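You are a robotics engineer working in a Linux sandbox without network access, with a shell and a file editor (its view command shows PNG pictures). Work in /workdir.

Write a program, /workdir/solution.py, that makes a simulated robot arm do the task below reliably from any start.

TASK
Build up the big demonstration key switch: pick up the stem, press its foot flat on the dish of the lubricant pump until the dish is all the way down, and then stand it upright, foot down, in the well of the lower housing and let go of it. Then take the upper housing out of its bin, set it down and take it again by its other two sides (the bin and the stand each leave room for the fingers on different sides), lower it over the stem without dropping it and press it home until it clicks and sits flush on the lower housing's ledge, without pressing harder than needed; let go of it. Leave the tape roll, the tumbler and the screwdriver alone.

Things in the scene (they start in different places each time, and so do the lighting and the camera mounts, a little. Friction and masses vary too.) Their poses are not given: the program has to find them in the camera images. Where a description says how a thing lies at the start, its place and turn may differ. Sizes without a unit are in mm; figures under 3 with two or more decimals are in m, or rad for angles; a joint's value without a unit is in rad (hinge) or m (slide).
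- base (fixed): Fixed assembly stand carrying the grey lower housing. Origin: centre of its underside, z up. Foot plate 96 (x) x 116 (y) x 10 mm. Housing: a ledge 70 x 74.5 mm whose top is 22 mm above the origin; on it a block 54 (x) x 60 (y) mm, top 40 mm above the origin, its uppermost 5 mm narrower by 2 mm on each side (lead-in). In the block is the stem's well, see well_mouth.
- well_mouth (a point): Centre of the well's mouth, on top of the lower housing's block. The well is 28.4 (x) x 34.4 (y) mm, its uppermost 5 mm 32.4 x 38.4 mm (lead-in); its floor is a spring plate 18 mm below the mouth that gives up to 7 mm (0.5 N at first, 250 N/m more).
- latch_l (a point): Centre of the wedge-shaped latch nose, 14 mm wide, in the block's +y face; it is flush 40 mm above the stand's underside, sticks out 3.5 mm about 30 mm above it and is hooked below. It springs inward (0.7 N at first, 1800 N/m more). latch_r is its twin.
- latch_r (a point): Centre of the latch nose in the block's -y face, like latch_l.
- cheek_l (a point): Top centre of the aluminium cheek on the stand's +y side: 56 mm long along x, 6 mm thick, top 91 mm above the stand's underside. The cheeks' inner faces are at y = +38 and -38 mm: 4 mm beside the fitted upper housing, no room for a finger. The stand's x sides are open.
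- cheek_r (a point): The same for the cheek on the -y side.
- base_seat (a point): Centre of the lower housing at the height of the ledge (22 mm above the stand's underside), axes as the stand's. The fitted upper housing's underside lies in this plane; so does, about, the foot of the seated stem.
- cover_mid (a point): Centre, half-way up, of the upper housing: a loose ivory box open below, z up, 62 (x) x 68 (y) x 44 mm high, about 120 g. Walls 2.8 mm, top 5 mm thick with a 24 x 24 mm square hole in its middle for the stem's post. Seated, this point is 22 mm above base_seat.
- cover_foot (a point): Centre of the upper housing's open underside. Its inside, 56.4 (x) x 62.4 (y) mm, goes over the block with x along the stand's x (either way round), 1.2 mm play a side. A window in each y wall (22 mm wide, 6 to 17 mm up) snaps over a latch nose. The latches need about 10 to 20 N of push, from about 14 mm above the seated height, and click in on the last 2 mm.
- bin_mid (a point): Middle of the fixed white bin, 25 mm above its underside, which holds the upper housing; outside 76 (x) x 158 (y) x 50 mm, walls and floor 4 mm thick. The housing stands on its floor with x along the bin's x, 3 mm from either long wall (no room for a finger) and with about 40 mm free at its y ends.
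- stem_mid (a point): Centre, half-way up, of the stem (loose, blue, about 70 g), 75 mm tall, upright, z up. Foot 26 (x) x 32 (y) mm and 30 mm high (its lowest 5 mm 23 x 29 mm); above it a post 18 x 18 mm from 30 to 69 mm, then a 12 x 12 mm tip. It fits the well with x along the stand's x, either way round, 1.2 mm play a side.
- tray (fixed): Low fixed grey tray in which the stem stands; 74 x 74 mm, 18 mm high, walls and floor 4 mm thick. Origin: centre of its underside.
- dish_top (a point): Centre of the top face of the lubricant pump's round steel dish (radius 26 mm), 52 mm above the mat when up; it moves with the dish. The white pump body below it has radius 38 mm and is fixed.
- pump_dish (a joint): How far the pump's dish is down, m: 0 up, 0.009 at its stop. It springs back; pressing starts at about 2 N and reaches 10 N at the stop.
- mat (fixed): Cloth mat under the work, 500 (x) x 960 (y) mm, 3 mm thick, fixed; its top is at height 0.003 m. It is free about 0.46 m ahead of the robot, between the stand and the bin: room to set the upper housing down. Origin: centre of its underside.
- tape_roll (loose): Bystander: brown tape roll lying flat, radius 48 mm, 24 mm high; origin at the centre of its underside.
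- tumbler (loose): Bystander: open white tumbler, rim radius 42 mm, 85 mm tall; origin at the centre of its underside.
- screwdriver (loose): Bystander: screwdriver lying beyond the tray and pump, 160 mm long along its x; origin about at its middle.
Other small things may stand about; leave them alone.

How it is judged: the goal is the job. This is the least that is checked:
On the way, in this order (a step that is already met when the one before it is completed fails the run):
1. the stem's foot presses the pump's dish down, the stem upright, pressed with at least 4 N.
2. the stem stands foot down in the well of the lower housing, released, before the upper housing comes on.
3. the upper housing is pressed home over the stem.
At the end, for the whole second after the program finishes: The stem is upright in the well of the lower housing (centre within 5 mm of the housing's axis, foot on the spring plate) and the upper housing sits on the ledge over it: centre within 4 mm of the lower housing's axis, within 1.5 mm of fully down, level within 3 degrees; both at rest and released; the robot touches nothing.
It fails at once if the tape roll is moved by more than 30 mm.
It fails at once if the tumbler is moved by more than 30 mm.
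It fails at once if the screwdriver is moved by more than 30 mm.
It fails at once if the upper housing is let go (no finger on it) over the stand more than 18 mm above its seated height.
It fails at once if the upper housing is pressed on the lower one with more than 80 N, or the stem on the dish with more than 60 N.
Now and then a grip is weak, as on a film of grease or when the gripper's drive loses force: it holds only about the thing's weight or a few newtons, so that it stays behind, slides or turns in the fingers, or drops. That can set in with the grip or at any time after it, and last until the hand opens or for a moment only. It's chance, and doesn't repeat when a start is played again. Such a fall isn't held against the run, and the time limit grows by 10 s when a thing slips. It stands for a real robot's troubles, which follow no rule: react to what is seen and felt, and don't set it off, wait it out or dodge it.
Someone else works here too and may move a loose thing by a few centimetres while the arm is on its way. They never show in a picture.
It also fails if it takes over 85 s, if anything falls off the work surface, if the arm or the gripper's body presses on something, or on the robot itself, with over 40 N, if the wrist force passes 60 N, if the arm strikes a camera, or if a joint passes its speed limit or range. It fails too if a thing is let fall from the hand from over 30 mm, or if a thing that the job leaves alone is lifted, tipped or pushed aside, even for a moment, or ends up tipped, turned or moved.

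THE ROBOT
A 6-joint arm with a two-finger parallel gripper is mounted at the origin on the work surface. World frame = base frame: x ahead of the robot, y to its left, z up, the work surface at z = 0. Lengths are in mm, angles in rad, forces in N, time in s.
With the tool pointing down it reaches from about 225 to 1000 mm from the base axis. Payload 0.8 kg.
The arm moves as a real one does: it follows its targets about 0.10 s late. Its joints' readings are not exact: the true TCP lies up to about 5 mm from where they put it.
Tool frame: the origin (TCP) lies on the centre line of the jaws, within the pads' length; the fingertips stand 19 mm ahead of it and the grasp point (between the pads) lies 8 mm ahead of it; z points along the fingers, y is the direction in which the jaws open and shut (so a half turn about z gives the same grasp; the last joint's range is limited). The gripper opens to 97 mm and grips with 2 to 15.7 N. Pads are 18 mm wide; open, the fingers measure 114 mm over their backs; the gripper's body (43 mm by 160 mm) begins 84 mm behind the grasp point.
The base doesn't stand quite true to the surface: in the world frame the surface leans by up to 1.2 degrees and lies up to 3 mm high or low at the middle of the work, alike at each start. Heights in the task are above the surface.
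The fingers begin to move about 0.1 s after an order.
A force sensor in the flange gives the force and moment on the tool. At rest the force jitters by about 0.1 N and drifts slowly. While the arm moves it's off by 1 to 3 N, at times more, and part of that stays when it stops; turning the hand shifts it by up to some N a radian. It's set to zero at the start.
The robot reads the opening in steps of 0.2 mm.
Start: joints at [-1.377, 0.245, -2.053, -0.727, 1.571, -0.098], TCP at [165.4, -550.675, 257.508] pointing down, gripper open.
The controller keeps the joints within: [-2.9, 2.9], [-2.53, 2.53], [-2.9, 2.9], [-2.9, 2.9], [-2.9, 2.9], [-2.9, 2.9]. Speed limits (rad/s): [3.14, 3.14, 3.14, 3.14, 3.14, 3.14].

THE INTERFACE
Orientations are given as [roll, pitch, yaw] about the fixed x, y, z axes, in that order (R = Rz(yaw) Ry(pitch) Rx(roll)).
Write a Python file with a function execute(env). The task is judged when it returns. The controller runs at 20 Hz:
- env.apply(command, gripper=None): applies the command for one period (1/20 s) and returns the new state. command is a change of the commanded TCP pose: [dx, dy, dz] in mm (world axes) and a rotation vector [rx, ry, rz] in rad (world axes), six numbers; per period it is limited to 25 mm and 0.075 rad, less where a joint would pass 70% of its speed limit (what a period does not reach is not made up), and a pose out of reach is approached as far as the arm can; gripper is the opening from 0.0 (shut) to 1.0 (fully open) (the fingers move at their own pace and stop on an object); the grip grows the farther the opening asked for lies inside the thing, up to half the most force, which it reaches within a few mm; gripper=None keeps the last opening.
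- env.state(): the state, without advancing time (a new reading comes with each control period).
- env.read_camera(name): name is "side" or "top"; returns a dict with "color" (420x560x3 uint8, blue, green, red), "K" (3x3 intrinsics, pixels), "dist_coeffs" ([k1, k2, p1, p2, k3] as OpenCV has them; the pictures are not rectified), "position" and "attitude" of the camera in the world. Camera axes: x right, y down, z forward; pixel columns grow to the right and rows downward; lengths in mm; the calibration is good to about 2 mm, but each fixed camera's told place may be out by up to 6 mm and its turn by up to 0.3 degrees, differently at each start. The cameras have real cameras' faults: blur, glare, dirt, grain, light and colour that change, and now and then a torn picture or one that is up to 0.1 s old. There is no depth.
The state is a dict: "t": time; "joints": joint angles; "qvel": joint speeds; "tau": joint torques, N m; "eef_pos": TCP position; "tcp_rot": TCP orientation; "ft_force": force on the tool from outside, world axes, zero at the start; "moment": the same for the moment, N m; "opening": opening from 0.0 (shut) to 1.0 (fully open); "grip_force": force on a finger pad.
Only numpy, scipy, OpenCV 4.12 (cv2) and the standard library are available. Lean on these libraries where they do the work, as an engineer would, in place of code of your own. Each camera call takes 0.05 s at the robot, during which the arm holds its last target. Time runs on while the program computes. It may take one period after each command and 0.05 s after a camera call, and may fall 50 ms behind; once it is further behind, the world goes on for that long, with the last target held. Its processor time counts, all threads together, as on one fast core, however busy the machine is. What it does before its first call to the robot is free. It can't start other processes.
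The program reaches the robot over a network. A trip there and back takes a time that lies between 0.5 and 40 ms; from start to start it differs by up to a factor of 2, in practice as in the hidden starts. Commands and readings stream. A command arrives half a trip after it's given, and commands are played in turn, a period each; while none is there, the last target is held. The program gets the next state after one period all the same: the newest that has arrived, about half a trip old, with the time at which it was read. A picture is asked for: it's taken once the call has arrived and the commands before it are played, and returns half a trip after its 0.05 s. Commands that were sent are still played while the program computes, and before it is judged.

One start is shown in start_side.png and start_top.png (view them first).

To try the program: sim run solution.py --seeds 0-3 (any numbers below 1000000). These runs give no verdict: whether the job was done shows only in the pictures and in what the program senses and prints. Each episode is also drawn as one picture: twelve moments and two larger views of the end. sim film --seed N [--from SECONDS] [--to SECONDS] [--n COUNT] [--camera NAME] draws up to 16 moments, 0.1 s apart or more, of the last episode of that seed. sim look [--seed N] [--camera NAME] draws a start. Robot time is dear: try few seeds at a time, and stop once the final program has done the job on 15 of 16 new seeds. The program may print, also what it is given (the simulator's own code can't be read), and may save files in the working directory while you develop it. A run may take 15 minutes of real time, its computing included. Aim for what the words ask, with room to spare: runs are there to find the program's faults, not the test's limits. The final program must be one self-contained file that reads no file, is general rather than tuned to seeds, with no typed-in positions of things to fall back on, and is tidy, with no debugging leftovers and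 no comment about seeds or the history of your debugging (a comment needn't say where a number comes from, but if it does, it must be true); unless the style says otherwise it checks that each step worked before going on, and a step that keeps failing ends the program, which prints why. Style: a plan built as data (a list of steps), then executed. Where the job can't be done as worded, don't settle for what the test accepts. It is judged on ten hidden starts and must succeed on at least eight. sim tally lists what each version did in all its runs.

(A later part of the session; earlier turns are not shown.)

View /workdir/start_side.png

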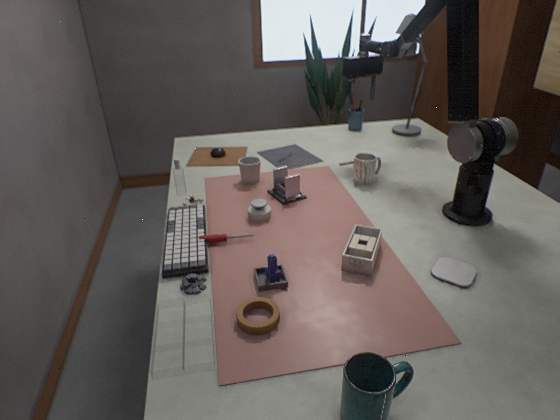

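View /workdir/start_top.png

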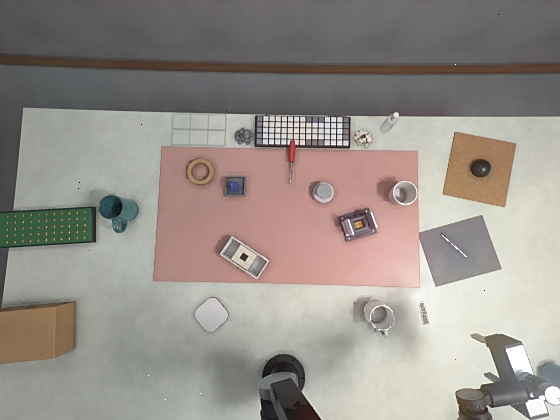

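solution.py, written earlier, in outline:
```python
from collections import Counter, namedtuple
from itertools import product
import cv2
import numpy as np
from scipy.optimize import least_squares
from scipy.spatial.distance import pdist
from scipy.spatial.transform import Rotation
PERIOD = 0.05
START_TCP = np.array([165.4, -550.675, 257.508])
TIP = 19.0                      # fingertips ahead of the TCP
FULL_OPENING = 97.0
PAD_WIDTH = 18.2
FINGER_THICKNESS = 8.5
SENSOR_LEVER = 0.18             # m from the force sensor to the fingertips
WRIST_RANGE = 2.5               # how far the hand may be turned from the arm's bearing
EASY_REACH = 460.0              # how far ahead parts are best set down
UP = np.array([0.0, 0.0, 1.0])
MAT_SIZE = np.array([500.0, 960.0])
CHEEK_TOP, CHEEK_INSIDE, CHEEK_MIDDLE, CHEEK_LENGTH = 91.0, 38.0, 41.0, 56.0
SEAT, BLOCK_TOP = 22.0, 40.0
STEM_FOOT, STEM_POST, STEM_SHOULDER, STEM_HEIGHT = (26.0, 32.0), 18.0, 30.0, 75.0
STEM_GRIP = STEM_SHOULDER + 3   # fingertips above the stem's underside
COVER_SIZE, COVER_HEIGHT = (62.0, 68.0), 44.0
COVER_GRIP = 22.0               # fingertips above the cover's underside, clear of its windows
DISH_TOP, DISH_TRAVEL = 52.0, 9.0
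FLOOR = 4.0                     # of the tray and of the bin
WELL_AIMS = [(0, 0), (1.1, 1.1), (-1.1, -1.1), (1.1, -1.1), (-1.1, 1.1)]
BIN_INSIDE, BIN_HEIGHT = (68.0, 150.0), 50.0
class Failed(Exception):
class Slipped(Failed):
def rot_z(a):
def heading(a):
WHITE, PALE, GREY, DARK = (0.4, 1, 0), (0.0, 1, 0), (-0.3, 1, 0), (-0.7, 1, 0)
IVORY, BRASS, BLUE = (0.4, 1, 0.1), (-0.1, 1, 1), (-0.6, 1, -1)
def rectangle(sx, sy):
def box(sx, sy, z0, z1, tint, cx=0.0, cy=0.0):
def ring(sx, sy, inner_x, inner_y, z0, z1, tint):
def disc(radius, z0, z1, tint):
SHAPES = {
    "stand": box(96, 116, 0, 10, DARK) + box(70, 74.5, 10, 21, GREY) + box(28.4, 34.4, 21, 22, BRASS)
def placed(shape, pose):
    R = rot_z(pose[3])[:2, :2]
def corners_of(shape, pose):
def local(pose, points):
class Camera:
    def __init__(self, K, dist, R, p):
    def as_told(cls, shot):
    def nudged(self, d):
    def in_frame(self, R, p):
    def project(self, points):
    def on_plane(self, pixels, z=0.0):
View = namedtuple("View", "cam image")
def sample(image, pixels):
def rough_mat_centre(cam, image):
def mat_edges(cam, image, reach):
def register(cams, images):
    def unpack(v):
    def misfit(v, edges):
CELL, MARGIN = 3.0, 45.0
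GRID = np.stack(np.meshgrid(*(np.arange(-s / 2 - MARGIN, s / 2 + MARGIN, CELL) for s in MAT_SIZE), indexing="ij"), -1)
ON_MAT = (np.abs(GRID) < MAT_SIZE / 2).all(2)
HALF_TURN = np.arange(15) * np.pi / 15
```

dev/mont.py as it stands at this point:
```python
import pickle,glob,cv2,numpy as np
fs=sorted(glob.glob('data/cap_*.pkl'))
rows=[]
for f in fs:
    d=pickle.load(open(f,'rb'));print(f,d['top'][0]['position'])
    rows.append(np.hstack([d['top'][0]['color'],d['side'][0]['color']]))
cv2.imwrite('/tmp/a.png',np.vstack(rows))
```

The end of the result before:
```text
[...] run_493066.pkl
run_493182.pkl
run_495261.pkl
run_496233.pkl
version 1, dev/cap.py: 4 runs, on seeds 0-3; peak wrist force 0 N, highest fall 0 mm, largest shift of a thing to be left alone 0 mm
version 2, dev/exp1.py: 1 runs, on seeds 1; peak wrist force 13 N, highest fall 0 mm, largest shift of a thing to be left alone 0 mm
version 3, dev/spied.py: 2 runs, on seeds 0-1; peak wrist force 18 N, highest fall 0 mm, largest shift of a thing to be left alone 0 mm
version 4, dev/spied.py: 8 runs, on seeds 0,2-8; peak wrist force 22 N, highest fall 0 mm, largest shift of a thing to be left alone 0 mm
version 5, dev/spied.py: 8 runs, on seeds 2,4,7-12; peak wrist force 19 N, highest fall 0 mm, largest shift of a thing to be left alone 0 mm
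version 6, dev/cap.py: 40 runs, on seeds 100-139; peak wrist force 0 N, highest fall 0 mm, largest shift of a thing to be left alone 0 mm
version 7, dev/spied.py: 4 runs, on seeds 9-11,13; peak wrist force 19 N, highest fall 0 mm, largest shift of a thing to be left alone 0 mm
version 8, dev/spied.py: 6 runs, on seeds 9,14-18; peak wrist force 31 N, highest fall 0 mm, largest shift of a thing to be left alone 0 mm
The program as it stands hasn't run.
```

```bash
cd /workdir && cat > dev/q15.py <<'E'
import sys,pickle,numpy as np
sys.path.insert(0,'.')
from solution import *
np.set_printoptions(precision=1,suppress=True,linewidth=200,floatmode='fixed')
d=pickle.load(open('data/run_%s.pkl'%sys.argv[1],'rb'))
R,p=d['R'],d['p'];Q=rot_z(d['scene']['bin'][3])
print(d['scene'],d['shift'])
for tag,st,tg,g in d['log'][::2]:
    if 'take_cover' in tag:
        rot=R.T@Rotation.from_euler('xyz',st['tcp_rot']).as_matrix();tip=R.T@(st['eef_pos']-p)+19*rot[:,2]
        print('%.2f'%st['t'],tag[-24:],Q.T@(tip-d['scene']['bin'][:3]),'e',Q.T@(tip-tg[:3]),'F',Q.T@R.T@st['ft_force'],'M',(Q.T@R.T@st['moment']*100).round().astype(int),'%.1f %.1f'%(st['opening']*97,st['grip_force']))
E
python3 dev/q15.py 461809
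```

```text
{'stand': array([-128.8,  304.0,    0.0,    2.7]), 'bin': array([-161.9, -247.2,    0.0,    2.9]), 'cover': array([-128.1,  304.5,   36.0,    1.1]), 'pump': array([94.9, 83.6,  0.0,  0.0]), 'tray': array([  84.4, -108.4,    0.0,    0.3]), 'stem': array([-128.9,  304.0,   22.0,   -0.5])} [ 5.0 -1.6  3.2]
42.89 hover_over/travel/follow [  83.1 -543.8  127.6] e [  4.2 -11.1  -2.4] F [ 2.7 -0.0 -0.4] M [-7  5  1] 34.0 0.0
42.99 hover_over/travel/follow [  78.1 -534.7  130.3] e [  3.6 -30.6   0.8] F [ 2.7 -1.6 -0.1] M [-12   9   1] 42.2 0.0
43.09 hover_over/travel/follow [  73.1 -506.3  130.2] e [  4.9 -42.9   1.4] F [ 3.4  1.2 -0.5] M [-8  8  3] 56.2 0.0
43.19 hover_over/travel/follow [  67.1 -466.7  129.4] e [  5.2 -44.1   1.4] F [ 3.7  0.5 -1.2] M [-2  9  3] 71.0 0.0
43.29 hover_over/travel/follow [  60.5 -425.5  128.8] e [  4.9 -43.6   1.5] F [3.2 2.6 0.7] M [-2  9  2] 85.8 0.0
43.39 hover_over/travel/follow [  53.8 -384.5  128.1] e [  4.6 -43.3   1.6] F [4.5 2.3 0.7] M [-1  9  2] 91.3 0.0
43.49 hover_over/travel/follow [  47.2 -343.6  127.4] e [  4.3 -43.1   1.6] F [ 3.0  0.9 -1.3] M [-1  9  2] 91.9 0.0
43.59 hover_over/travel/follow [  40.6 -302.6  126.7] e [  4.1 -43.0   1.6] F [ 4.2  1.1 -1.0] M [-1 10  3] 91.9 0.0
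43.69 hover_over/travel/follow [  34.1 -261.7  126.0] e [  3.9 -42.8   1.7] F [ 4.9 -0.1 -0.6] M [-1  9  3] 91.9 0.0
43.79 hover_over/travel/follow [  27.5 -220.8  125.6] e [  3.6 -42.6   2.1] F [ 4.0 -1.5  1.3] M [-1  7  1] 91.9 0.0
43.89 hover_over/travel/follow [  22.8 -180.0  126.0] e [  5.2 -42.5   3.2] F [ 3.0 -0.4  1.9] M [ 1 10  3] 91.9 0.0
43.99 hover_over/travel/follow [  18.5 -139.6  125.3] e [  7.3 -42.9   3.2] F [ 3.7 -0.6 -1.0] M [-1  7  3] 91.9 0.0
44.09 hover_over/travel/follow [ 11.8 -99.0 124.9] e [  6.8 -43.0   3.6] F [2.7 0.4 0.8] M [-1 11  3] 91.9 0.0
44.19 hover_over/travel/follow [  5.2 -58.3 124.3] e [  6.0 -39.1   3.6] F [ 2.7 -0.8  0.3] M [1 9 2] 91.9 0.0
44.29 hover_over/travel/follow [ -0.5 -22.9 123.8] e [  3.4 -24.0   3.5] F [2.8 1.8 1.2] M [ 6 11  3] 91.9 0.0
44.46 each_down/rise_to/follow [ -4.4   3.1 122.8] e [ 0.2 -2.1  4.6] F [2.7 0.4 1.4] M [ 3 10  2] 91.9 0.0
44.56 each_down/rise_to/follow [ -4.8   4.1 119.6] e [-0.2 -1.1 11.8] F [2.8 1.0 1.9] M [-4  8  0] 91.9 0.0
44.66 each_down/rise_to/follow [ -8.6   5.9 111.2] e [-4.0  0.8 22.0] F [2.0 0.9 2.3] M [-1 14  2] 91.9 0.0
44.76 each_down/rise_to/follow [-9.8  6.5 93.6] e [-5.2  1.3 23.0] F [ 2.4 -0.8  0.7] M [ 1 13  4] 91.9 0.0
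44.86 each_down/rise_to/follow [-8.5  5.8 73.9] e [-3.9  0.7 13.6] F [ 2.5  0.7 -0.3] M [-2  9  0] 91.9 0.0
44.96 r/reach_down/lower/creep [-7.7  5.4 62.1] e [-3.1  0.2  5.1] F [ 2.7  0.9 -0.2] M [-2 10  1] 91.9 0.0
45.06 r/reach_down/lower/creep [-7.1  5.2 58.1] e [-2.6  0.0  3.4] F [2.6 1.0 0.1] M [-3  9  0] 91.9 0.0
45.16 r/reach_down/lower/creep [-6.6  5.3 56.1] e [-2.0  0.1  3.8] F [2.6 0.2 1.1] M [-1  9  1] 91.9 0.0
45.26 r/reach_down/lower/creep [-6.0  5.4 53.6] e [-1.4  0.2  3.6] F [2.9 0.1 0.6] M [-1  9  2] 91.9 0.0
45.36 r/reach_down/lower/creep [-5.4  5.4 50.7] e [-0.8  0.2  3.1] F [3.1 1.1 0.7] M [-3 12  1] 91.9 0.0
45.46 r/reach_down/lower/creep [-6.8  5.4 50.4] e [-2.3  0.2 -1.0] F [14.8 -2.0 33.8] M [-224 -177   63] 91.9 16.1
48.33 hover_over/travel/follow [156.0 204.2 199.9] e [6.2 9.4 3.1] F [ 2.8  0.6 -0.5] M [4 2 1] 97.1 0.0
48.43 hover_over/travel/follow [148.0 198.4 200.3] e [13.2 25.9 11.0] F [ 3.8  2.4 -0.2] M [6 6 1] 93.1 0.0
48.53 hover_over/travel/follow [132.4 177.1 195.7] e [19.1 36.6 17.0] F [ 3.5  2.7 -0.5] M [0 7 0] 92.1 0.0
48.63 hover_over/travel/follow [111.6 146.4 186.4] e [19.7 37.9 18.3] F [4.2 2.4 0.3] M [-2 10  3] 92.1 0.0
48.73 hover_over/travel/follow [ 89.7 114.2 175.5] e [19.3 37.6 18.1] F [2.5 2.4 2.2] M [-4  9  0] 92.1 0.0
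48.83 hover_over/travel/follow [ 67.6  82.0 164.7] e [18.7 37.4 17.9] F [4.3 1.0 0.9] M [-4 11  2] 91.9 0.0
48.93 hover_over/travel/follow [ 45.6  49.8 154.0] e [18.1 37.2 17.8] F [5.1 0.8 1.4] M [-2 13  4] 91.9 0.0
49.03 hover_over/travel/follow [ 26.4  16.1 141.5] e [18.2 32.3 14.9] F [ 2.7  1.7 -0.2] M [-8 11  2] 91.9 0.0
49.13 hover_over/travel/follow [ 10.1 -12.8 130.4] e [12.7 19.4  9.1] F [ 1.9 -0.5 -0.2] M [-11  15   3] 91.9 0.0
49.29 each_down/rise_to/follow [ -3.3 -33.0 123.3] e [1.4 2.4 5.1] F [2.7 1.5 0.4] M [-10  13   2] 91.9 0.0
49.39 each_down/rise_to/follow [ -5.7 -33.6 120.9] e [-0.9  1.8 13.0] F [3.8 1.2 1.4] M [-7 12  3] 91.9 0.0
49.49 each_down/rise_to/follow [ -9.5 -32.1 112.5] e [-4.8  3.3 23.3] F [3.1 0.1 0.6] M [-5 12  2] 91.9 0.0
49.59 each_down/rise_to/follow [-10.8 -31.6  94.9] e [-6.0  3.7 24.3] F [ 5.2  2.3 -0.4] M [-5 10  2] 91.9 0.0
49.69 each_down/rise_to/follow [ -9.4 -32.2  75.2] e [-4.7  3.2 14.9] F [4.7 1.4 1.0] M [-5 10  3] 91.9 0.0
49.79 r/reach_down/lower/creep [ -8.6 -32.5  63.3] e [-3.9  2.8  6.3] F [ 2.8  1.2 -0.2] M [-5 11  4] 91.9 0.0
49.89 r/reach_down/lower/creep [ -7.7 -33.0  59.0] e [-3.0  2.3  4.3] F [4.2 1.1 0.6] M [-3 13  5] 91.9 0.0
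49.99 r/reach_down/lower/creep [ -6.9 -33.4  56.6] e [-2.2  1.9  4.3] F [4.1 0.9 1.1] M [-4 11  3] 91.9 0.0
50.09 r/reach_down/lower/creep [ -6.2 -34.1  53.8] e [-1.4  1.3  3.9] F [3.4 1.3 0.9] M [-6 12  3] 91.9 0.0
50.19 r/reach_down/lower/creep [ -5.6 -34.7  50.9] e [-0.9  0.7  3.3] F [4.0 1.3 0.7] M [-5 12  3] 91.9 0.0
50.29 r/reach_down/lower/creep [ -5.3 -35.1  48.0] e [-0.5  0.3  2.8] F [4.0 1.8 0.6] M [-7 11  2] 91.9 0.0
50.39 r/reach_down/lower/creep [ -4.9 -35.3  45.6] e [-0.2  0.1  0.4] F [3.9 1.7 0.2] M [-6 12  3] 91.9 0.0
50.49 each_down/rise_to/follow [ -5.0 -35.3  44.8] e [-0.3  0.1  4.4] F [3.3 1.3 0.6] M [-5 12  3] 91.9 0.0
50.59 each_down/rise_to/follow [ -5.5 -35.1  41.1] e [-0.7  0.2  7.1] F [2.6 1.7 1.0] M [-6 13  2] 91.9 0.0
50.69 each_down/rise_to/follow [ -5.0 -35.3  34.1] e [-0.2  0.0  4.9] F [3.8 1.9 0.8] M [-5 12  3] 91.9 0.0
50.79 take_cover/take/settle [ -4.1 -35.7  28.7] e [ 0.6 -0.3 -0.5] F [4.0 1.0 0.3] M [-5 11  3] 91.9 0.0
50.89 r/take/grip/set_gap/wait [ -4.3 -35.6  28.2] e [ 0.5 -0.3 -1.0] F [3.1 1.6 1.1] M [-5 12  1] 91.9 0.0
50.99 _cover/take/grip/set_gap [ -4.3 -35.6  28.2] e [ 0.4 -0.2 -1.0] F [3.3 1.5 0.9] M [-5 11  2] 83.8 0.0
51.09 _cover/take/grip/set_gap [ -4.3 -35.6  28.3] e [ 0.4 -0.2 -1.0] F [3.2 1.9 0.4] M [-9 14  1] 69.8 0.0
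51.19 _cover/take/grip/set_gap [ -4.3 -35.6  28.3] e [ 0.4 -0.3 -1.0] F [3.7 1.5 1.4] M [-7  4  0] 68.3 7.8
55.69 retake_cover/follow [  24.0 -399.8   26.1] e [ 1.0  0.4 -4.3] F [2.8 0.7 0.2] M [-2  9  2] 91.9 0.0
55.79 retake_cover/follow [  24.3 -399.7   28.9] e [  1.7   0.5 -11.1] F [ 2.2 -0.2  0.4] M [-2  9  2] 92.3 0.0
55.89 retake_cover/follow [  24.8 -399.6   38.1] e [  2.7   0.6 -13.4] F [2.5 0.6 1.3] M [-2 10  1] 92.3 0.0
55.99 retake_cover/follow [  25.1 -399.6   49.6] e [ 3.3  0.6 -7.6] F [3.0 0.6 0.5] M [-2  9  1] 92.3 0.0
56.09 retake_cover/follow [  25.2 -399.6   56.2] e [ 3.4  0.6 -1.0] F [3.2 0.1 1.1] M [-2 10  2] 92.3 0.0
56.19 retake_cover/follow [  25.6 -399.5   56.8] e [ 3.8  0.8 -0.5] F [2.3 0.9 0.3] M [-1  9  1] 92.3 0.0
56.29 retake_cover/follow [  25.8 -399.4   56.6] e [ 4.0  0.8 -0.6] F [ 1.2 -1.0 -0.4] M [-1  6  0] 92.3 0.0
56.39 retake_cover/follow [  25.9 -399.3   56.6] e [ 4.0  0.9 -0.7] F [ 1.5 -0.1  0.0] M [-1  4 -1] 92.3 0.0
56.49 retake_cover/follow [  26.0 -399.3   56.5] e [ 4.1  0.9 -0.7] F [ 0.3 -0.3 -0.2] M [0 5 0] 92.3 0.0
56.59 retake_cover/follow [  26.1 -399.3   56.4] e [ 4.2  1.0 -0.8] F [0.6 0.6 0.8] M [-1  3 -1] 92.3 0.0
56.69 retake_cover/follow [  26.2 -399.2   56.3] e [ 4.3  1.0 -0.9] F [0.0 0.2 0.2] M [0 2 0] 92.3 0.0
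56.79 retake_cover/follow [  26.3 -399.2   56.3] e [ 4.4  1.0 -1.0] F [-0.3 -0.6  0.8] M [0 2 0] 92.3 0.0
56.89 retake_cover/follow [  26.4 -399.1   56.2] e [ 4.5  1.1 -1.0] F [-1.2  0.1  0.5] M [-1  0 -1] 92.3 0.0
56.99 retake_cover/follow [  26.4 -399.1   56.1] e [ 4.6  1.1 -1.1] F [-0.6  0.3 -0.4] M [-2 -1  1] 92.3 0.0
57.09 retake_cover/follow [  26.5 -399.1   56.1] e [ 4.7  1.2 -1.2] F [-1.6  1.6  0.3] M [-2 -1  1] 92.3 0.0
57.19 retake_cover/follow [  26.6 -399.0   56.0] e [ 4.8  1.2 -1.2] F [-1.8  0.6 -0.5] M [-3 -3  3] 92.3 0.0
57.29 r/reach_down/lower/creep [  26.6 -399.0   56.0] e [ 4.8  1.2 -0.0] F [-1.5  0.6  0.1] M [-3 -3  3] 92.3 0.0
57.39 r/reach_down/lower/creep [  26.0 -399.3   56.3] e [4.2 0.9 2.8] F [-1.8  0.6  0.4] M [-1 -5  4] 92.3 0.0
57.49 r/reach_down/lower/creep [  23.4 -400.4   56.4] e [ 1.6 -0.2  5.3] F [-1.4  0.9  0.8] M [-2 -1  3] 92.3 0.0
57.59 r/reach_down/lower/creep [  22.7 -400.7   53.3] e [ 0.9 -0.5  4.7] F [-1.9  1.6  0.2] M [-3 -2  3] 92.3 0.0
57.69 r/reach_down/lower/creep [  22.6 -400.7   49.7] e [ 0.8 -0.5  3.5] F [-1.6  2.0  0.2] M [-3 -3  3] 92.3 0.0
57.79 r/reach_down/lower/creep [  22.5 -400.7   46.5] e [ 0.7 -0.5  2.8] F [-2.3  0.7  1.0] M [-1 -3  5] 92.3 0.0
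57.89 r/reach_down/lower/creep [  22.4 -400.7   43.8] e [ 0.5 -0.5  2.5] F [-2.2  1.4  0.8] M [-2 -3  5] 92.3 0.0
57.99 r/reach_down/lower/creep [  22.4 -400.7   41.4] e [ 0.6 -0.5  0.2] F [-2.3  1.7  0.7] M [-2 -3  4] 92.3 0.0
58.09 each_down/rise_to/follow [  22.1 -400.8   40.7] e [ 0.3 -0.6  4.2] F [-1.7  1.3  0.8] M [-3 -3  4] 92.3 0.0
58.19 each_down/rise_to/follow [  21.5 -401.0   37.1] e [-0.4 -0.8  7.0] F [-1.8  1.5  0.9] M [-3 -2  3] 92.3 0.0
58.29 each_down/rise_to/follow [  21.5 -400.9   30.2] e [-0.3 -0.7  5.0] F [-1.4  0.7  0.0] M [-3 -1  3] 92.3 0.0
58.39 retake_cover/take/settle [  22.1 -400.6   25.0] e [ 0.2 -0.4 -0.3] F [-1.9  0.8  0.2] M [-1 -3  4] 92.3 0.0
58.49 r/take/grip/set_gap/wait [  21.9 -400.7   24.5] e [ 0.1 -0.5 -0.8] F [-1.5  1.2  0.7] M [-3 -1  2] 92.3 0.0
58.59 _cover/take/grip/set_gap [  21.9 -400.7   24.5] e [ 0.0 -0.5 -0.7] F [-1.4  1.5  0.3] M [-4 -2  2] 84.2 0.0
58.69 _cover/take/grip/set_gap [  21.9 -400.7   24.5] e [ 0.0 -0.5 -0.7] F [-1.3  1.7  0.5] M [-3 -2  2] 70.2 0.0
58.79 _cover/take/grip/set_gap [  21.8 -400.7   24.5] e [-0.0 -0.5 -0.7] F [-0.4  1.5  1.4] M [-11 -17   3] 62.4 7.8
58.89 retake_cover/take/grip [  21.8 -400.6   24.5] e [-0.1 -0.4 -0.7] F [-1.3  0.8  0.5] M [-16  -7   5] 62.4 7.8
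```

```bash
cd /workdir && cat > dev/q15b.py <<'E'
import sys,pickle,numpy as np
sys.path.insert(0,'.')
from solution import *
key,name=sys.argv[1:3]
d=pickle.load(open('data/run_%s.pkl'%key,'rb'));out=[];last=(-9,'')
for t,n,r in d['pics']:
    if n==last[1] and t-last[0]<.25: continue
    last=(t,n);cam=Camera(**d['cams'][n]);u=cam.project(d['scene'][name][:3]+[0,0,40]);w=130
    a=cv2.resize(cv2.getRectSubPix(r['color'],(w,w),tuple(map(float,u))),(390,390),interpolation=cv2.INTER_CUBIC);cv2.putText(a,'%.1f'%t,(4,20),0,.7,(0,255,0),2)
    px=(cam.project(local(d['scene']['bin'],np.c_[rectangle(76,158),np.full(4,50)]))-u+w/2)*3
    cv2.polylines(a,[px.astype(np.int32)],True,(0,255,0),1);out.append(a)
while len(out)%4:out.append(out[0]*0)
cv2.imwrite('/tmp/a.png',np.vstack([np.hstack(out[i:i+4]) for i in range(0,len(out),4)]))
E
python3 dev/q15b.py 461809 bin
```

View /tmp/a.png

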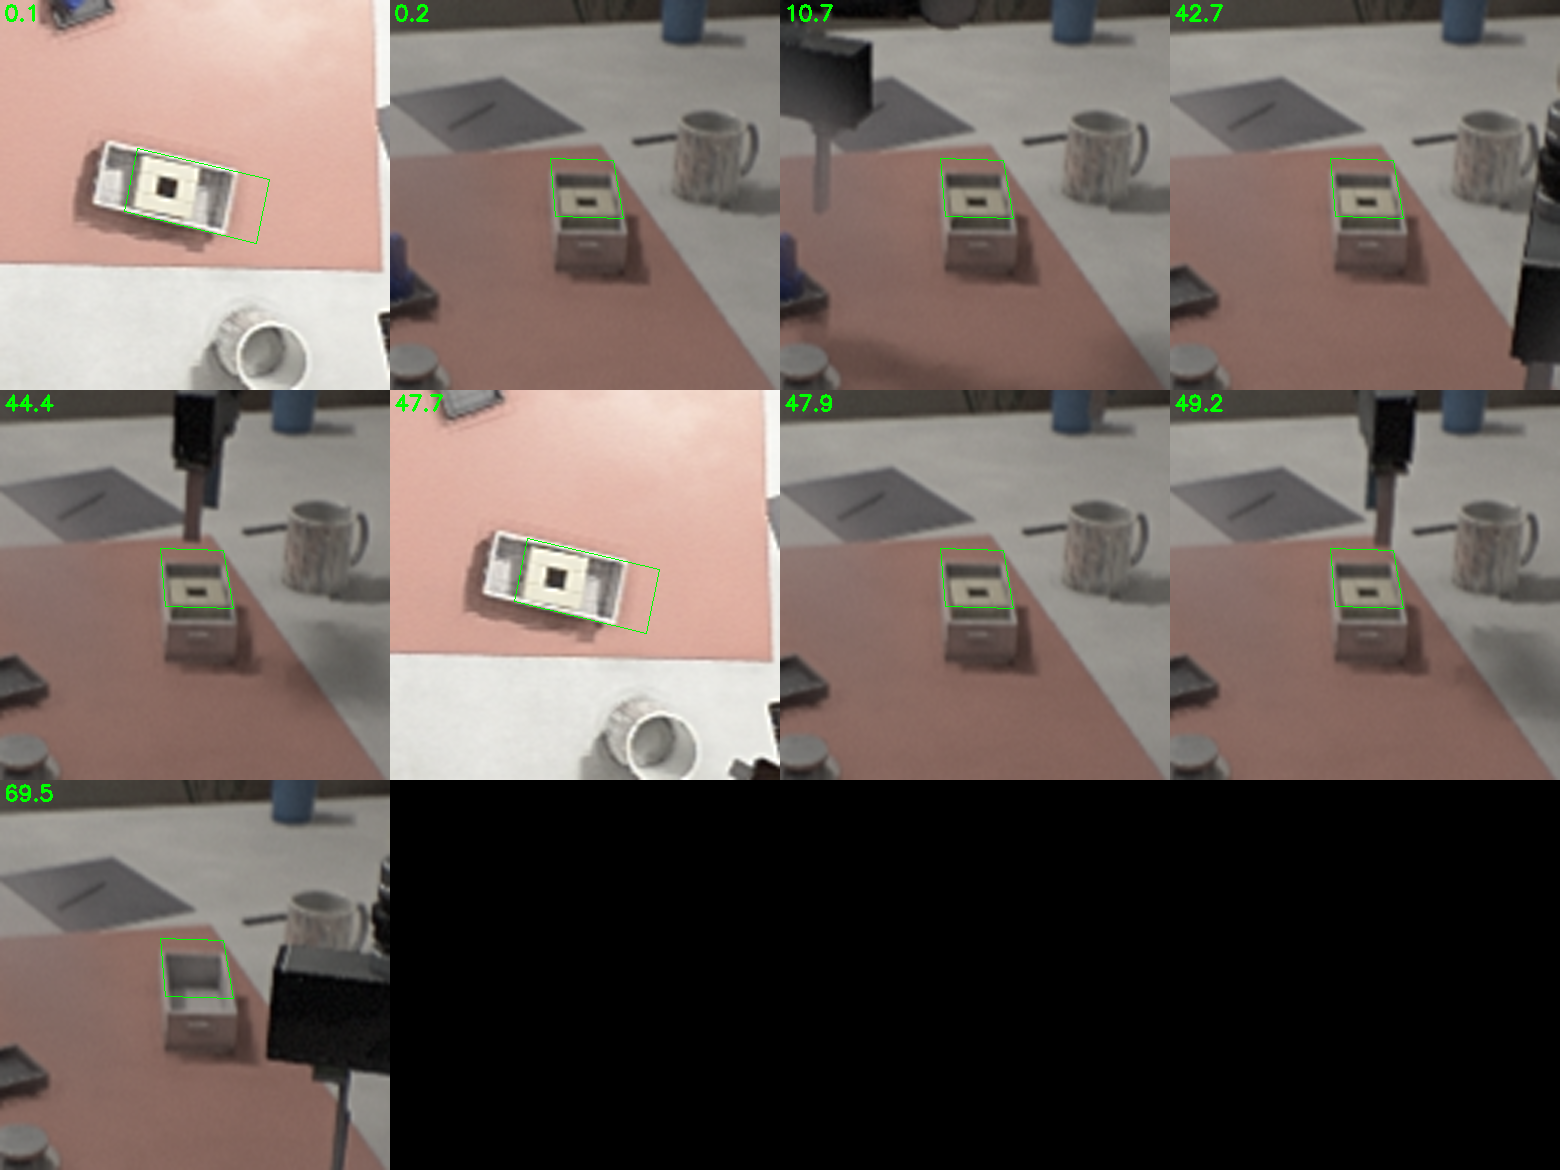

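```bash
cd /workdir && cat dev/det.py; cat > dev/q15c.py <<'E'
import sys,pickle,numpy as np
sys.path.insert(0,'.')
from solution import *
np.set_printoptions(precision=2,suppress=True,linewidth=200)
d=pickle.load(open('data/run_461809.pkl','rb'))
views=[View(Camera(**d['cams'][n]),np.median([r['color'] for t,m,r in d['pics'][:6] if m==n],0).astype(np.float32)) for n in ('top','side')]
inland = (np.abs(GRID) < MAT_SIZE / 2 - 30).all(2)
parts=[("bin", 0), ("cover", FLOOR)]
for s,p in search(views,parts,48,HALF_TURN,inland): print(round(s,2),p, round(likeness(views[1].cam,tints_of(views[1]),parts,p),2))
t=tints_of(views[0],48)
cv2.imwrite('/tmp/a.png',cv2.resize(np.vstack([(t[...,k]+1)*127 for k in range(3)]).astype(np.uint8),None,fx=2,fy=2))
E
python3 dev/q15c.py
```

View /tmp/a.png

```text
import sys,pickle,numpy as np,glob,time
sys.path.insert(0,'.')
import solution as S
from solution import *
np.set_printoptions(precision=1,suppress=True,linewidth=200)
class Env:
    def __init__(s,d): s.q={n:[p[2] for p in d['pics'] if p[1]==n][:3] for n in('top','side')};s.k=0
    def read_camera(s,n): s.k+=1;return s.q[n][s.k%3]
    def state(s): return dict(eef_pos=np.zeros(3),tcp_rot=np.zeros(3),ft_force=np.zeros(3),moment=np.zeros(3),opening=1,grip_force=0)
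ob=S.best_layout
def bl(ch):
    r=ob(ch);tot=sum(x[0] for x in r)
    for k in range(4):
        c=list(ch);c[k]=[x for x in ch[k] if np.linalg.norm(x[1][:2]-r[k][1][:2])>60]
        print('%.2f(%.2f)'%(r[k][0],tot-sum(x[0] for x in ob(c))),end=' ')
    print('%.2f'%r[4][0],r[4][1][:2],end=' ')
    return r
S.best_layout=bl
rows=[];H=[]
for f in sorted(glob.glob('data/run_*.pkl')):
    if len(sys.argv)>1 and f[9:-4] not in sys.argv[1:]: continue
    d=pickle.load(open(f,'rb'));j=Job(Env(d));print(f[9:-4],end=' ');t=time.process_time()
    try:j.survey()
    except Failed as e: print(e);continue
    t=time.process_time()-t
    V=[j.view('top'),j.view('side')];sc=j.scene
    a=fit(V[:1],sc,['stand'])['stand']-sc['stand']
    b=[np.linalg.norm((fit(V[1:],sc,[n],rounds=4)[n]-sc[n])[:2]) for n in('stem','cover','pump')]
    pts=local(sc['stem'],[[[0,0,z] for z in(66,69,72)]]);bl=np.median(sample(blueness(V[1].image),V[1].cam.project(pts)))
    pts=local(sc['cover'],[np.c_[np.vstack([[0,0],rectangle(44,48)]),np.full(5,44)]]);hs=[(lambda v:v[0]/np.median(v[1:]))(sample(v.image[...,1],v.cam.project(pts))[0]) for v in V]
    print('%.1fs'%t,j.arm.p,'dyaw %.1f'%np.degrees(a[3]),np.array(b),'blue %.2f hole %.2f %.2f'%(bl,*hs),j.is_still_there('stem'),j.is_still_there('cover'));((rot_z(-sc['bin'][3])@(sc['cover']-sc['bin'])[:3])[:2],'stem',(rot_z(-sc['tray'][3])@(sc['stem']-sc['tray'])[:3])[:2])
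    im=np.clip(plan_view(V[0].cam,V[0].image,0),0,255).astype(np.uint8)
    im[cv2.morphologyEx((j.heights==91).astype(np.uint8),cv2.MORPH_GRADIENT,np.ones((2,2)))>0]=(0,0,255)
    for n in sc:
        for c,z0,z1,_ in placed(n,sc[n])[-4:]: cv2.polylines(im,[cells_of(V[0].cam.on_plane(V[0].cam.project(np.c_[c,np.full(len(c),z1)])))],True,(0,255,0))
    cv2.circle(im,tuple(map(int,cells_of(j.free_spot(72,'stand','stand','cover')[None])[0])),20,(255,0,0))
    im=im[::-1,::-1].copy();cv2.putText(im,f[9:-4],(2,192),0,.45,(255,0,0));H.append(im)
while len(H)%6:H.append(H[0]*0)
cv2.imwrite('/tmp/a.png',np.vstack([np.hstack(H[i:i+6]) for i in range(0,len(H),6)]))
0.76 [-154.   -213.      0.      2.93] 0.67
0.5 [-163.   -249.      0.      2.72] 0.55
0.48 [-145.   -177.      0.      2.93] 0.44
0.39 [-133.    285.      0.      2.72] 0.25
0.35 [98.   69.    0.    0.63] 0.18
```

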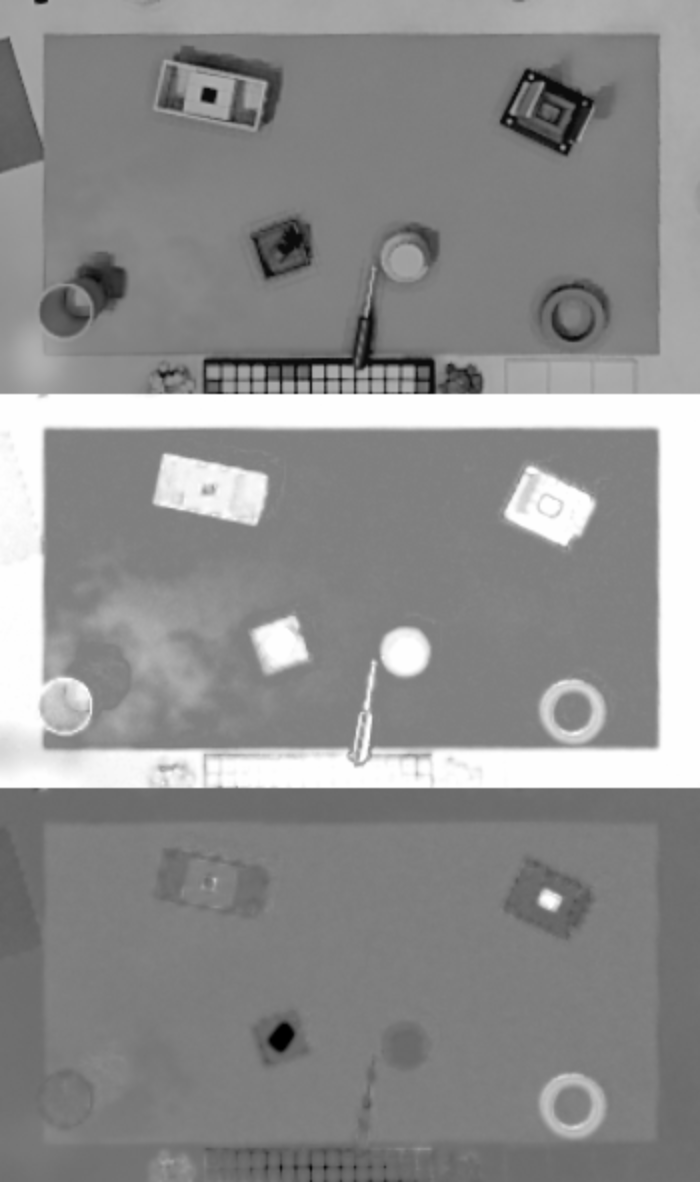

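```bash
cd /workdir && cat >> dev/q15c.py <<'E'
for g in [([("stand", 0)], 20, HALF_TURN), ([("pump", 0)], 40, [0]), ([("tray", 0), ("stem", FLOOR)], 20, HALF_TURN[:8]), ([("tumbler", 0)], 70, [0])]:
    print(g[0])
    for s,p in search(views,*g,inland): print(round(s,2),p)
E
python3 dev/q15c.py; OPENBLAS_NUM_THREADS=1 python3 dev/det.py
```

```text
0.76 [-154.   -213.      0.      2.93] 0.67
0.5 [-163.   -249.      0.      2.72] 0.55
0.48 [-145.   -177.      0.      2.93] 0.44
0.39 [-133.    285.      0.      2.72] 0.25
0.35 [98.   69.    0.    0.63] 0.18
[('stand', 0)]
0.75 [-127.    303.      0.      2.72]
0.48 [-160.   -231.      0.      2.72]
0.48 [-154.   -189.      0.      2.72]
0.41 [-115.    336.      0.      2.72]
0.32 [98.   66.    0.    0.42]
[('pump', 0)]
0.7 [92. 84.  0.  0.]
0.57 [-163. -261.    0.    0.]
0.47 [  80. -108.    0.    0.]
0.38 [-145. -165.    0.    0.]
0.25 [  35. -210.    0.    0.]
[('tray', 0), ('stem', 4.0)]
0.87 [  83.   -108.      0.      0.42]
0.51 [95.   84.    0.    0.84]
0.37 [-163.   -261.      0.      1.26]
0.32 [-118.    327.      0.      1.05]
0.27 [ 32.   237.     0.     1.05]
[('tumbler', 0)]
0.55 [-142. -162.    0.    0.]
0.48 [  77. -105.    0.    0.]
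0.47 [89. 84.  0.  0.]
0.42 [-160. -252.    0.    0.]
0.19 [  23. -204.    0.    0.]
450936 0.64(0.73) 0.83(0.73) 0.85(0.38) 0.86(0.65) 0.76 [ 143. -393.] 2.0s [566.   -1.    1.3] dyaw 0.2 [0.2 0.2 0.1] blue 0.37 hole 0.21 0.27 True True
454328 0.79(0.85) 0.77(0.72) 0.84(0.34) 0.89(0.62) 0.73 [ 104. -399.] 2.2s [562.9   1.2  -0.2] dyaw 0.2 [2.3 0.2 0.7] blue 0.41 hole 0.26 0.30 True True
455423 0.65(0.57) 0.62(0.48) 0.74(0.30) 0.86(0.52) 0.60 [ 101. -396.] 1.6s [562.1  -2.6  -1.3] dyaw -0.1 [2.3 0.5 0.9] blue 0.28 hole 0.24 0.19 True True
455516 0.78(0.38) 0.76(0.58) 0.78(0.36) 0.89(0.57) 0.73 [ 155. -384.] 2.0s [566.3  -4.7   1.1] dyaw -0.1 [0.1 0.1 1.3] blue 0.32 hole 0.42 0.36 True True
455943 0.73(0.28) 0.73(0.97) 0.78(0.23) 0.90(0.60) 0.62 [ 140. -420.] 2.1s [562.6  -0.2   1.5] dyaw 0.0 [0.1 0.1 0.7] blue 0.43 hole 0.23 0.34 True True
457832 0.74(0.33) 0.80(0.69) 0.80(0.31) 0.88(0.54) 0.60 [ 122. -408.] 2.1s [565.2  -2.   -0.1] dyaw -0.1 [3.7 0.3 0.9] blue 0.37 hole 0.23 0.32 True True
458199 0.73(0.54) 0.66(0.54) 0.88(0.50) 0.87(0.57) 0.67 [ 137. -390.] 2.0s [561.5   0.6   1.2] dyaw 0.0 [3.  0.8 1.7] blue 0.36 hole 0.32 0.41 True True
458529 0.72(0.65) 0.81(0.65) 0.80(0.36) 0.82(0.61) 0.68 [  86. -396.] 1.9s [564.7  -1.5   2.7] dyaw 0.2 [1.8 0.7 0.6] blue 0.36 hole 0.17 0.38 True True
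458901 0.77(0.61) 0.82(0.61) 0.82(0.41) 0.89(0.65) 0.76 [ 167. -396.] 1.8s [561.7  -5.    2.5] dyaw 0.1 [2.2 1.2 0.6] blue 0.40 hole 0.28 0.36 True True
459277 0.76(0.52) 0.84(0.64) 0.83(0.33) 0.89(0.65) 0.74 [ 134. -402.] 2.0s [565.3  -2.5   2.3] dyaw -0.1 [0.3 1.3 0.7] blue 0.33 hole 0.38 0.49 True True
460012 0.75(0.64) 0.79(0.64) 0.85(0.32) 0.84(0.52) 0.76 [ 152. -402.] 2.0s [565.8   0.7  -0.2] dyaw 0.2 [2.  0.6 0.3] blue 0.32 hole 0.33 0.34 True True
461413 0.75(0.47) 0.67(0.35) 0.77(0.38) 0.82(0.45) 0.62 [ 137. -411.] 2.3s [565.8  -2.1   2.1] dyaw -0.2 [1.7 0.9 3. ] blue 0.37 hole 0.45 0.31 True True
461752 0.68(0.63) 0.87(0.59) 0.85(0.51) 0.88(0.62) 0.81 [  89. -363.] 2.2s [566.   -1.9   1. ] dyaw 0.1 [0.4 0.1 0.3] blue 0.40 hole 0.15 0.23 True True
461809 0.75(0.38) 0.50(0.16) 0.70(0.24) 0.87(0.42) 0.55 [-142. -162.] 2.0s [563.4   1.3   1.6] dyaw 0.0 [0.  4.3 3.2] blue 0.15 hole 1.08 0.82 True True
464176 0.71(0.61) 0.85(0.60) 0.74(0.32) 0.89(0.60) 0.73 [  95. -363.] 2.1s [563.8  -1.3  -0.1] dyaw -0.0 [2.8 1.  1.4] blue 0.39 hole 0.33 0.37 True True
464331 0.80(0.54) 0.66(0.54) 0.77(0.37) 0.84(0.41) 0.43 [ 122. -432.] 2.0s [568.7  -3.7   3. ] dyaw -0.0 [2.  1.6 3.6] blue 0.36 hole 0.28 0.23 True True
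464404 0.76(0.74) 0.77(0.71) 0.80(0.39) 0.89(0.60) 0.80 [ 146. -387.] 2.4s [566.3   1.5   2.3] dyaw 0.0 [2.1 0.8 0.1] blue 0.39 hole 0.20 0.29 True True
464749 0.65(0.58) 0.73(0.58) 0.81(0.38) 0.86(0.61) 0.68 [ 170. -411.] 2.6s [568.3   0.3  -0.4] dyaw 0.2 [0.9 0.8 0.5] blue 0.39 hole 0.35 0.25 True True
465262 0.69(0.29) 0.49(0.36) 0.69(0.34) 0.83(0.47) 0.56 [ 134. -369.] 2.7s [565.3  -5.9   2.6] dyaw 0.1 [1.1 0.4 1.6] blue 0.28 hole 0.20 0.31 True True
465533 0.78(0.30) 0.77(0.49) 0.84(0.44) 0.88(0.63) 0.76 [ 143. -372.] 1.9s [562.2   0.5   3.6] dyaw -0.0 [2.5 0.5 0.6] blue 0.43 hole 0.36 0.32 True True
465729 0.74(0.35) 0.76(0.62) 0.85(0.30) 0.89(0.48) 0.54 [ 149. -420.] 1.9s [568.9  -1.6   1.3] dyaw -0.2 [2.3 0.4 2.1] blue 0.32 hole 0.26 0.37 True True
465820 0.78(0.68) 0.87(0.68) 0.73(0.19) 0.89(0.62) 0.68 [ 101. -405.] 2.0s [571.9   0.8   1.5] dyaw 0.0 [0.6 1.8 0.2] blue 0.44 hole 0.13 0.39 True True
466368 0.71(0.62) 0.80(0.61) 0.83(0.23) 0.86(0.58) 0.62 [ 104. -411.] 1.8s [564.1  -2.5   1. ] dyaw -0.1 [2.5 0.5 0.5] blue 0.43 hole 0.22 0.43 True True
466414 0.71(0.60) 0.90(0.60) 0.87(0.53) 0.84(0.64) 0.68 [ 182. -300.] 2.1s [565.9  -1.9   1. ] dyaw 0.0 [2.7 1.4 0.5] blue 0.34 hole 0.26 0.21 True True
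468128 0.54(0.49) 0.81(0.41) 0.69(0.18) 0.88(0.52) 0.36 [  23. -393.] 1.9s [563.   -3.3   4.1] dyaw 0.1 [0.6 0.2 2.1] blue 0.32 hole 0.23 0.32 True True
469016 0.82(0.69) 0.82(0.65) 0.85(0.38) 0.87(0.56) 0.50 [  95. -414.] 2.5s [565.6  -2.7   1.2] dyaw -0.1 [0.4 3.6 0.1] blue 0.42 hole 0.29 0.40 True True
469020 0.60(0.16) 0.79(0.57) 0.78(0.35) 0.85(0.54) 0.68 [ 167. -399.] 2.0s [565.7  -2.6   1.6] dyaw 0.2 [0.3 0.4 2. ] blue 0.37 hole 0.21 0.16 True True
469361 0.66(0.58) 0.64(0.37) 0.71(0.35) 0.82(0.53) 0.63 [ 161. -393.] 2.1s [562.6  -2.9   1.6] dyaw -0.1 [3.1 0.2 3.8] blue 0.30 hole 0.28 0.26 True True
469456 0.61(0.50) 0.73(0.50) 0.82(0.35) 0.78(0.53) 0.65 [ 101. -423.] 2.6s [564.9  -2.    2.7] dyaw 0.2 [1.7 0.5 0.8] blue 0.41 hole 0.46 0.26 True True
471214 0.82(0.72) 0.78(0.72) 0.78(0.27) 0.74(0.45) 0.66 [ 101. -408.] 2.0s [566.7  -3.2   2.4] dyaw 0.0 [1.7 1.  1.3] blue 0.34 hole 0.19 0.33 True True
471302 0.76(0.58) 0.87(0.58) 0.85(0.35) 0.86(0.55) 0.74 [  89. -402.] 1.6s [567.   -2.2   1.9] dyaw -0.3 [0.  1.8 0.8] blue 0.35 hole 0.28 0.30 True True
471584 0.73(0.58) 0.79(0.58) 0.81(0.33) 0.85(0.64) 0.73 [ 176. -366.] 2.0s [565.3  -0.9   1.2] dyaw -0.0 [0.1 2.7 0.6] blue 0.42 hole 0.23 0.44 True True
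472559 0.60(0.57) 0.75(0.43) 0.78(0.41) 0.85(0.62) 0.69 [ 143. -372.] 2.0s [564.8  -3.2   2.7] dyaw 0.2 [1.1 1.2 0.4] blue 0.41 hole 0.17 0.52 True True
473835 0.64(0.61) 0.77(0.61) 0.70(0.35) 0.86(0.44) 0.44 [  98. -408.] 1.8s [565.6   3.    1.6] dyaw 0.1 [3.1 0.  0.4] blue 0.28 hole 0.18 0.29 True True
474368 0.84(0.43) 0.82(0.77) 0.74(0.33) 0.86(0.65) 0.79 [ 104. -375.] 1.8s [564.2   0.4   4.1] dyaw 0.1 [0.8 2.4 1.2] blue 0.46 hole 0.25 0.30 True True
474779 0.66(0.48) 0.50(0.43) 0.75(0.27) 0.80(0.55) 0.49 [  80. -414.] 1.8s [563.    6.8   1. ] dyaw 0.1 [0.5 0.6 2.5] blue 0.27 hole 0.33 0.30 True True
475018 0.70(0.42) 0.79(0.55) 0.76(0.38) 0.88(0.56) 0.83 [ 158. -369.] 2.3s [565.8   2.8  -1.3] dyaw -0.1 [4.2 0.1 0.9] blue 0.43 hole 0.34 0.32 True True
476708 0.64(0.38) 0.83(0.57) 0.75(0.41) 0.92(0.57) 0.68 [ 155. -396.] 1.9s [566.3  -5.1   0.5] dyaw 0.1 [0.6 0.  3.4] blue 0.37 hole 0.18 0.34 True True
476764 0.67(0.56) 0.80(0.56) 0.82(0.35) 0.88(0.49) 0.51 [ 164. -408.] 1.6s [564.1  -5.3   1.4] dyaw -0.0 [1.  0.1 2.2] blue 0.20 hole 0.27 0.39 True True
478859 0.70(0.64) 0.80(0.64) 0.83(0.29) 0.78(0.60) 0.64 [ 110. -411.] 1.6s [566.   -1.    3.7] dyaw 0.1 [2.5 2.3 0.5] blue 0.34 hole 0.27 0.22 True True
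480082 0.68(0.55) 0.77(0.49) 0.73(0.32) 0.88(0.55) 0.69 [  98. -393.] 1.5s [562.6   0.1   0.5] dyaw -0.3 [0.2 0.5 2.6] blue 0.43 hole 0.11 0.31 True True
481411 0.77(0.63) 0.76(0.63) 0.85(0.32) 0.86(0.57) 0.64 [ 149. -417.] 2.1s [564.8  -5.5   1. ] dyaw 0.1 [0.7 0.7 2. ] blue 0.36 hole 0.11 0.50 True True
481898 0.69(0.69) 0.81(0.69) 0.85(0.34) 0.88(0.66) 0.75 [ 104. -393.] 1.8s [567.2  -2.1   1.2] dyaw -0.3 [1.2 1.4 1. ] blue 0.40 hole 0.32 0.25 True True
485451 0.73(0.63) 0.80(0.63) 0.77(0.39) 0.86(0.53) 0.75 [ 152. -396.] 1.9s [565.8  -0.7   1.8] dyaw 0.3 [1.5 0.3 0.9] blue 0.37 hole 0.16 0.58 True True
486231 0.71(0.36) 0.66(0.52) 0.76(0.40) 0.89(0.59) 0.72 [ 131. -402.] 1.6s [563.4  -5.3   2.8] dyaw -0.3 [0.7 0.5 1. ] blue 0.31 hole 0.12 0.35 True True
487701 0.52(0.34) 0.74(0.34) 0.68(0.11) 0.81(0.43) 0.32 [-154. -345.] 1.8s [560.9   1.7   1. ] dyaw -0.0 [1.8 1.3 2.6] blue 0.36 hole 0.19 0.28 True True
488691 0.76(0.62) 0.89(0.61) 0.90(0.47) 0.88(0.69) 0.83 [ 158. -360.] 1.7s [565.4  -0.1   3.4] dyaw -0.2 [0.7 0.4 1.9] blue 0.40 hole 0.25 0.36 True True
490889 0.64(0.63) 0.77(0.63) 0.66(0.37) 0.88(0.59) 0.75 [ 143. -372.] 2.3s [564.6   3.9   0.2] dyaw 0.0 [1.1 0.3 3.3] blue 0.38 hole 0.31 0.14 True True
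490904 0.75(0.69) 0.85(0.66) 0.84(0.39) 0.89(0.66) 0.74 [ 125. -390.] 2.1s [563.7  -3.1   3.2] dyaw 0.2 [1.  0.4 0.7] blue 0.41 hole 0.20 0.27 True True
491253 0.80(0.74) 0.82(0.74) 0.86(0.41) 0.88(0.56) 0.77 [  89. -387.] 1.9s [564.    2.2   0.7] dyaw -0.1 [1.6 1.2 1.3] blue 0.35 hole 0.28 0.27 True True
491368 0.72(0.61) 0.77(0.58) 0.79(0.47) 0.88(0.60) 0.78 [ 137. -390.] 1.7s [565.1  -0.    2.2] dyaw 0.0 [0.4 1.2 0.8] blue 0.39 hole 0.23 0.26 True True
491574 0.79(0.58) 0.76(0.64) 0.83(0.31) 0.91(0.63) 0.59 [ 173. -426.] 1.4s [561.8  -2.6   3.2] dyaw -0.1 [1.7 0.  2.6] blue 0.29 hole 0.20 0.29 True True
491856 0.75(0.81) 0.74(0.59) 0.82(0.36) 0.85(0.59) 0.73 [ 122. -399.] 1.4s [567.5  -3.    0.6] dyaw 0.1 [0.5 0.7 0.4] blue 0.39 hole 0.32 0.24 True True
492222 0.66(0.41) 0.83(0.50) 0.85(0.24) 0.84(0.57) 0.62 [  71. -420.] 1.8s [561.7   0.9   1.6] dyaw -0.0 [0.4 0.7 0.3] blue 0.38 hole 0.61 0.42 True True
492798 0.77(0.50) 0.87(0.59) 0.85(0.38) 0.90(0.60) 0.77 [  95. -399.] 1.5s [562.3  -0.2   0.6] dyaw 0.6 [0.8 0.4 0.3] blue 0.42 hole 0.51 0.36 True True
493066 0.65(0.50) 0.61(0.50) 0.68(0.24) 0.84(0.54) 0.67 [ 128. -402.] 2.0s [567.3  -5.    1.4] dyaw -0.1 [4.6 0.7 0.9] blue 0.34 hole 0.25 0.25 True True
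493182 0.75(0.57) 0.78(0.70) 0.85(0.45) 0.84(0.52) 0.68 [ 137. -399.] 2.3s [564.8  -0.9   2. ] dyaw -0.1 [3.6 0.2 1.7] blue 0.34 hole 0.40 0.39 True True
495261 0.69(0.84) 0.82(0.71) 0.83(0.22) 0.86(0.56) 0.63 [ 137. -420.] 1.6s [567.5   3.    1.1] dyaw -0.1 [1.4 0.7 2.5] blue 0.44 hole 0.27 0.34 True True
496233 0.59(0.40) 0.73(0.54) 0.69(0.41) 0.85(0.39) 0.54 [ 116. -369.] 1.9s [567.    0.    1.3] dyaw -0.1 [1.7 0.3 1.4] blue 0.26 hole 0.23 0.30 True True
```

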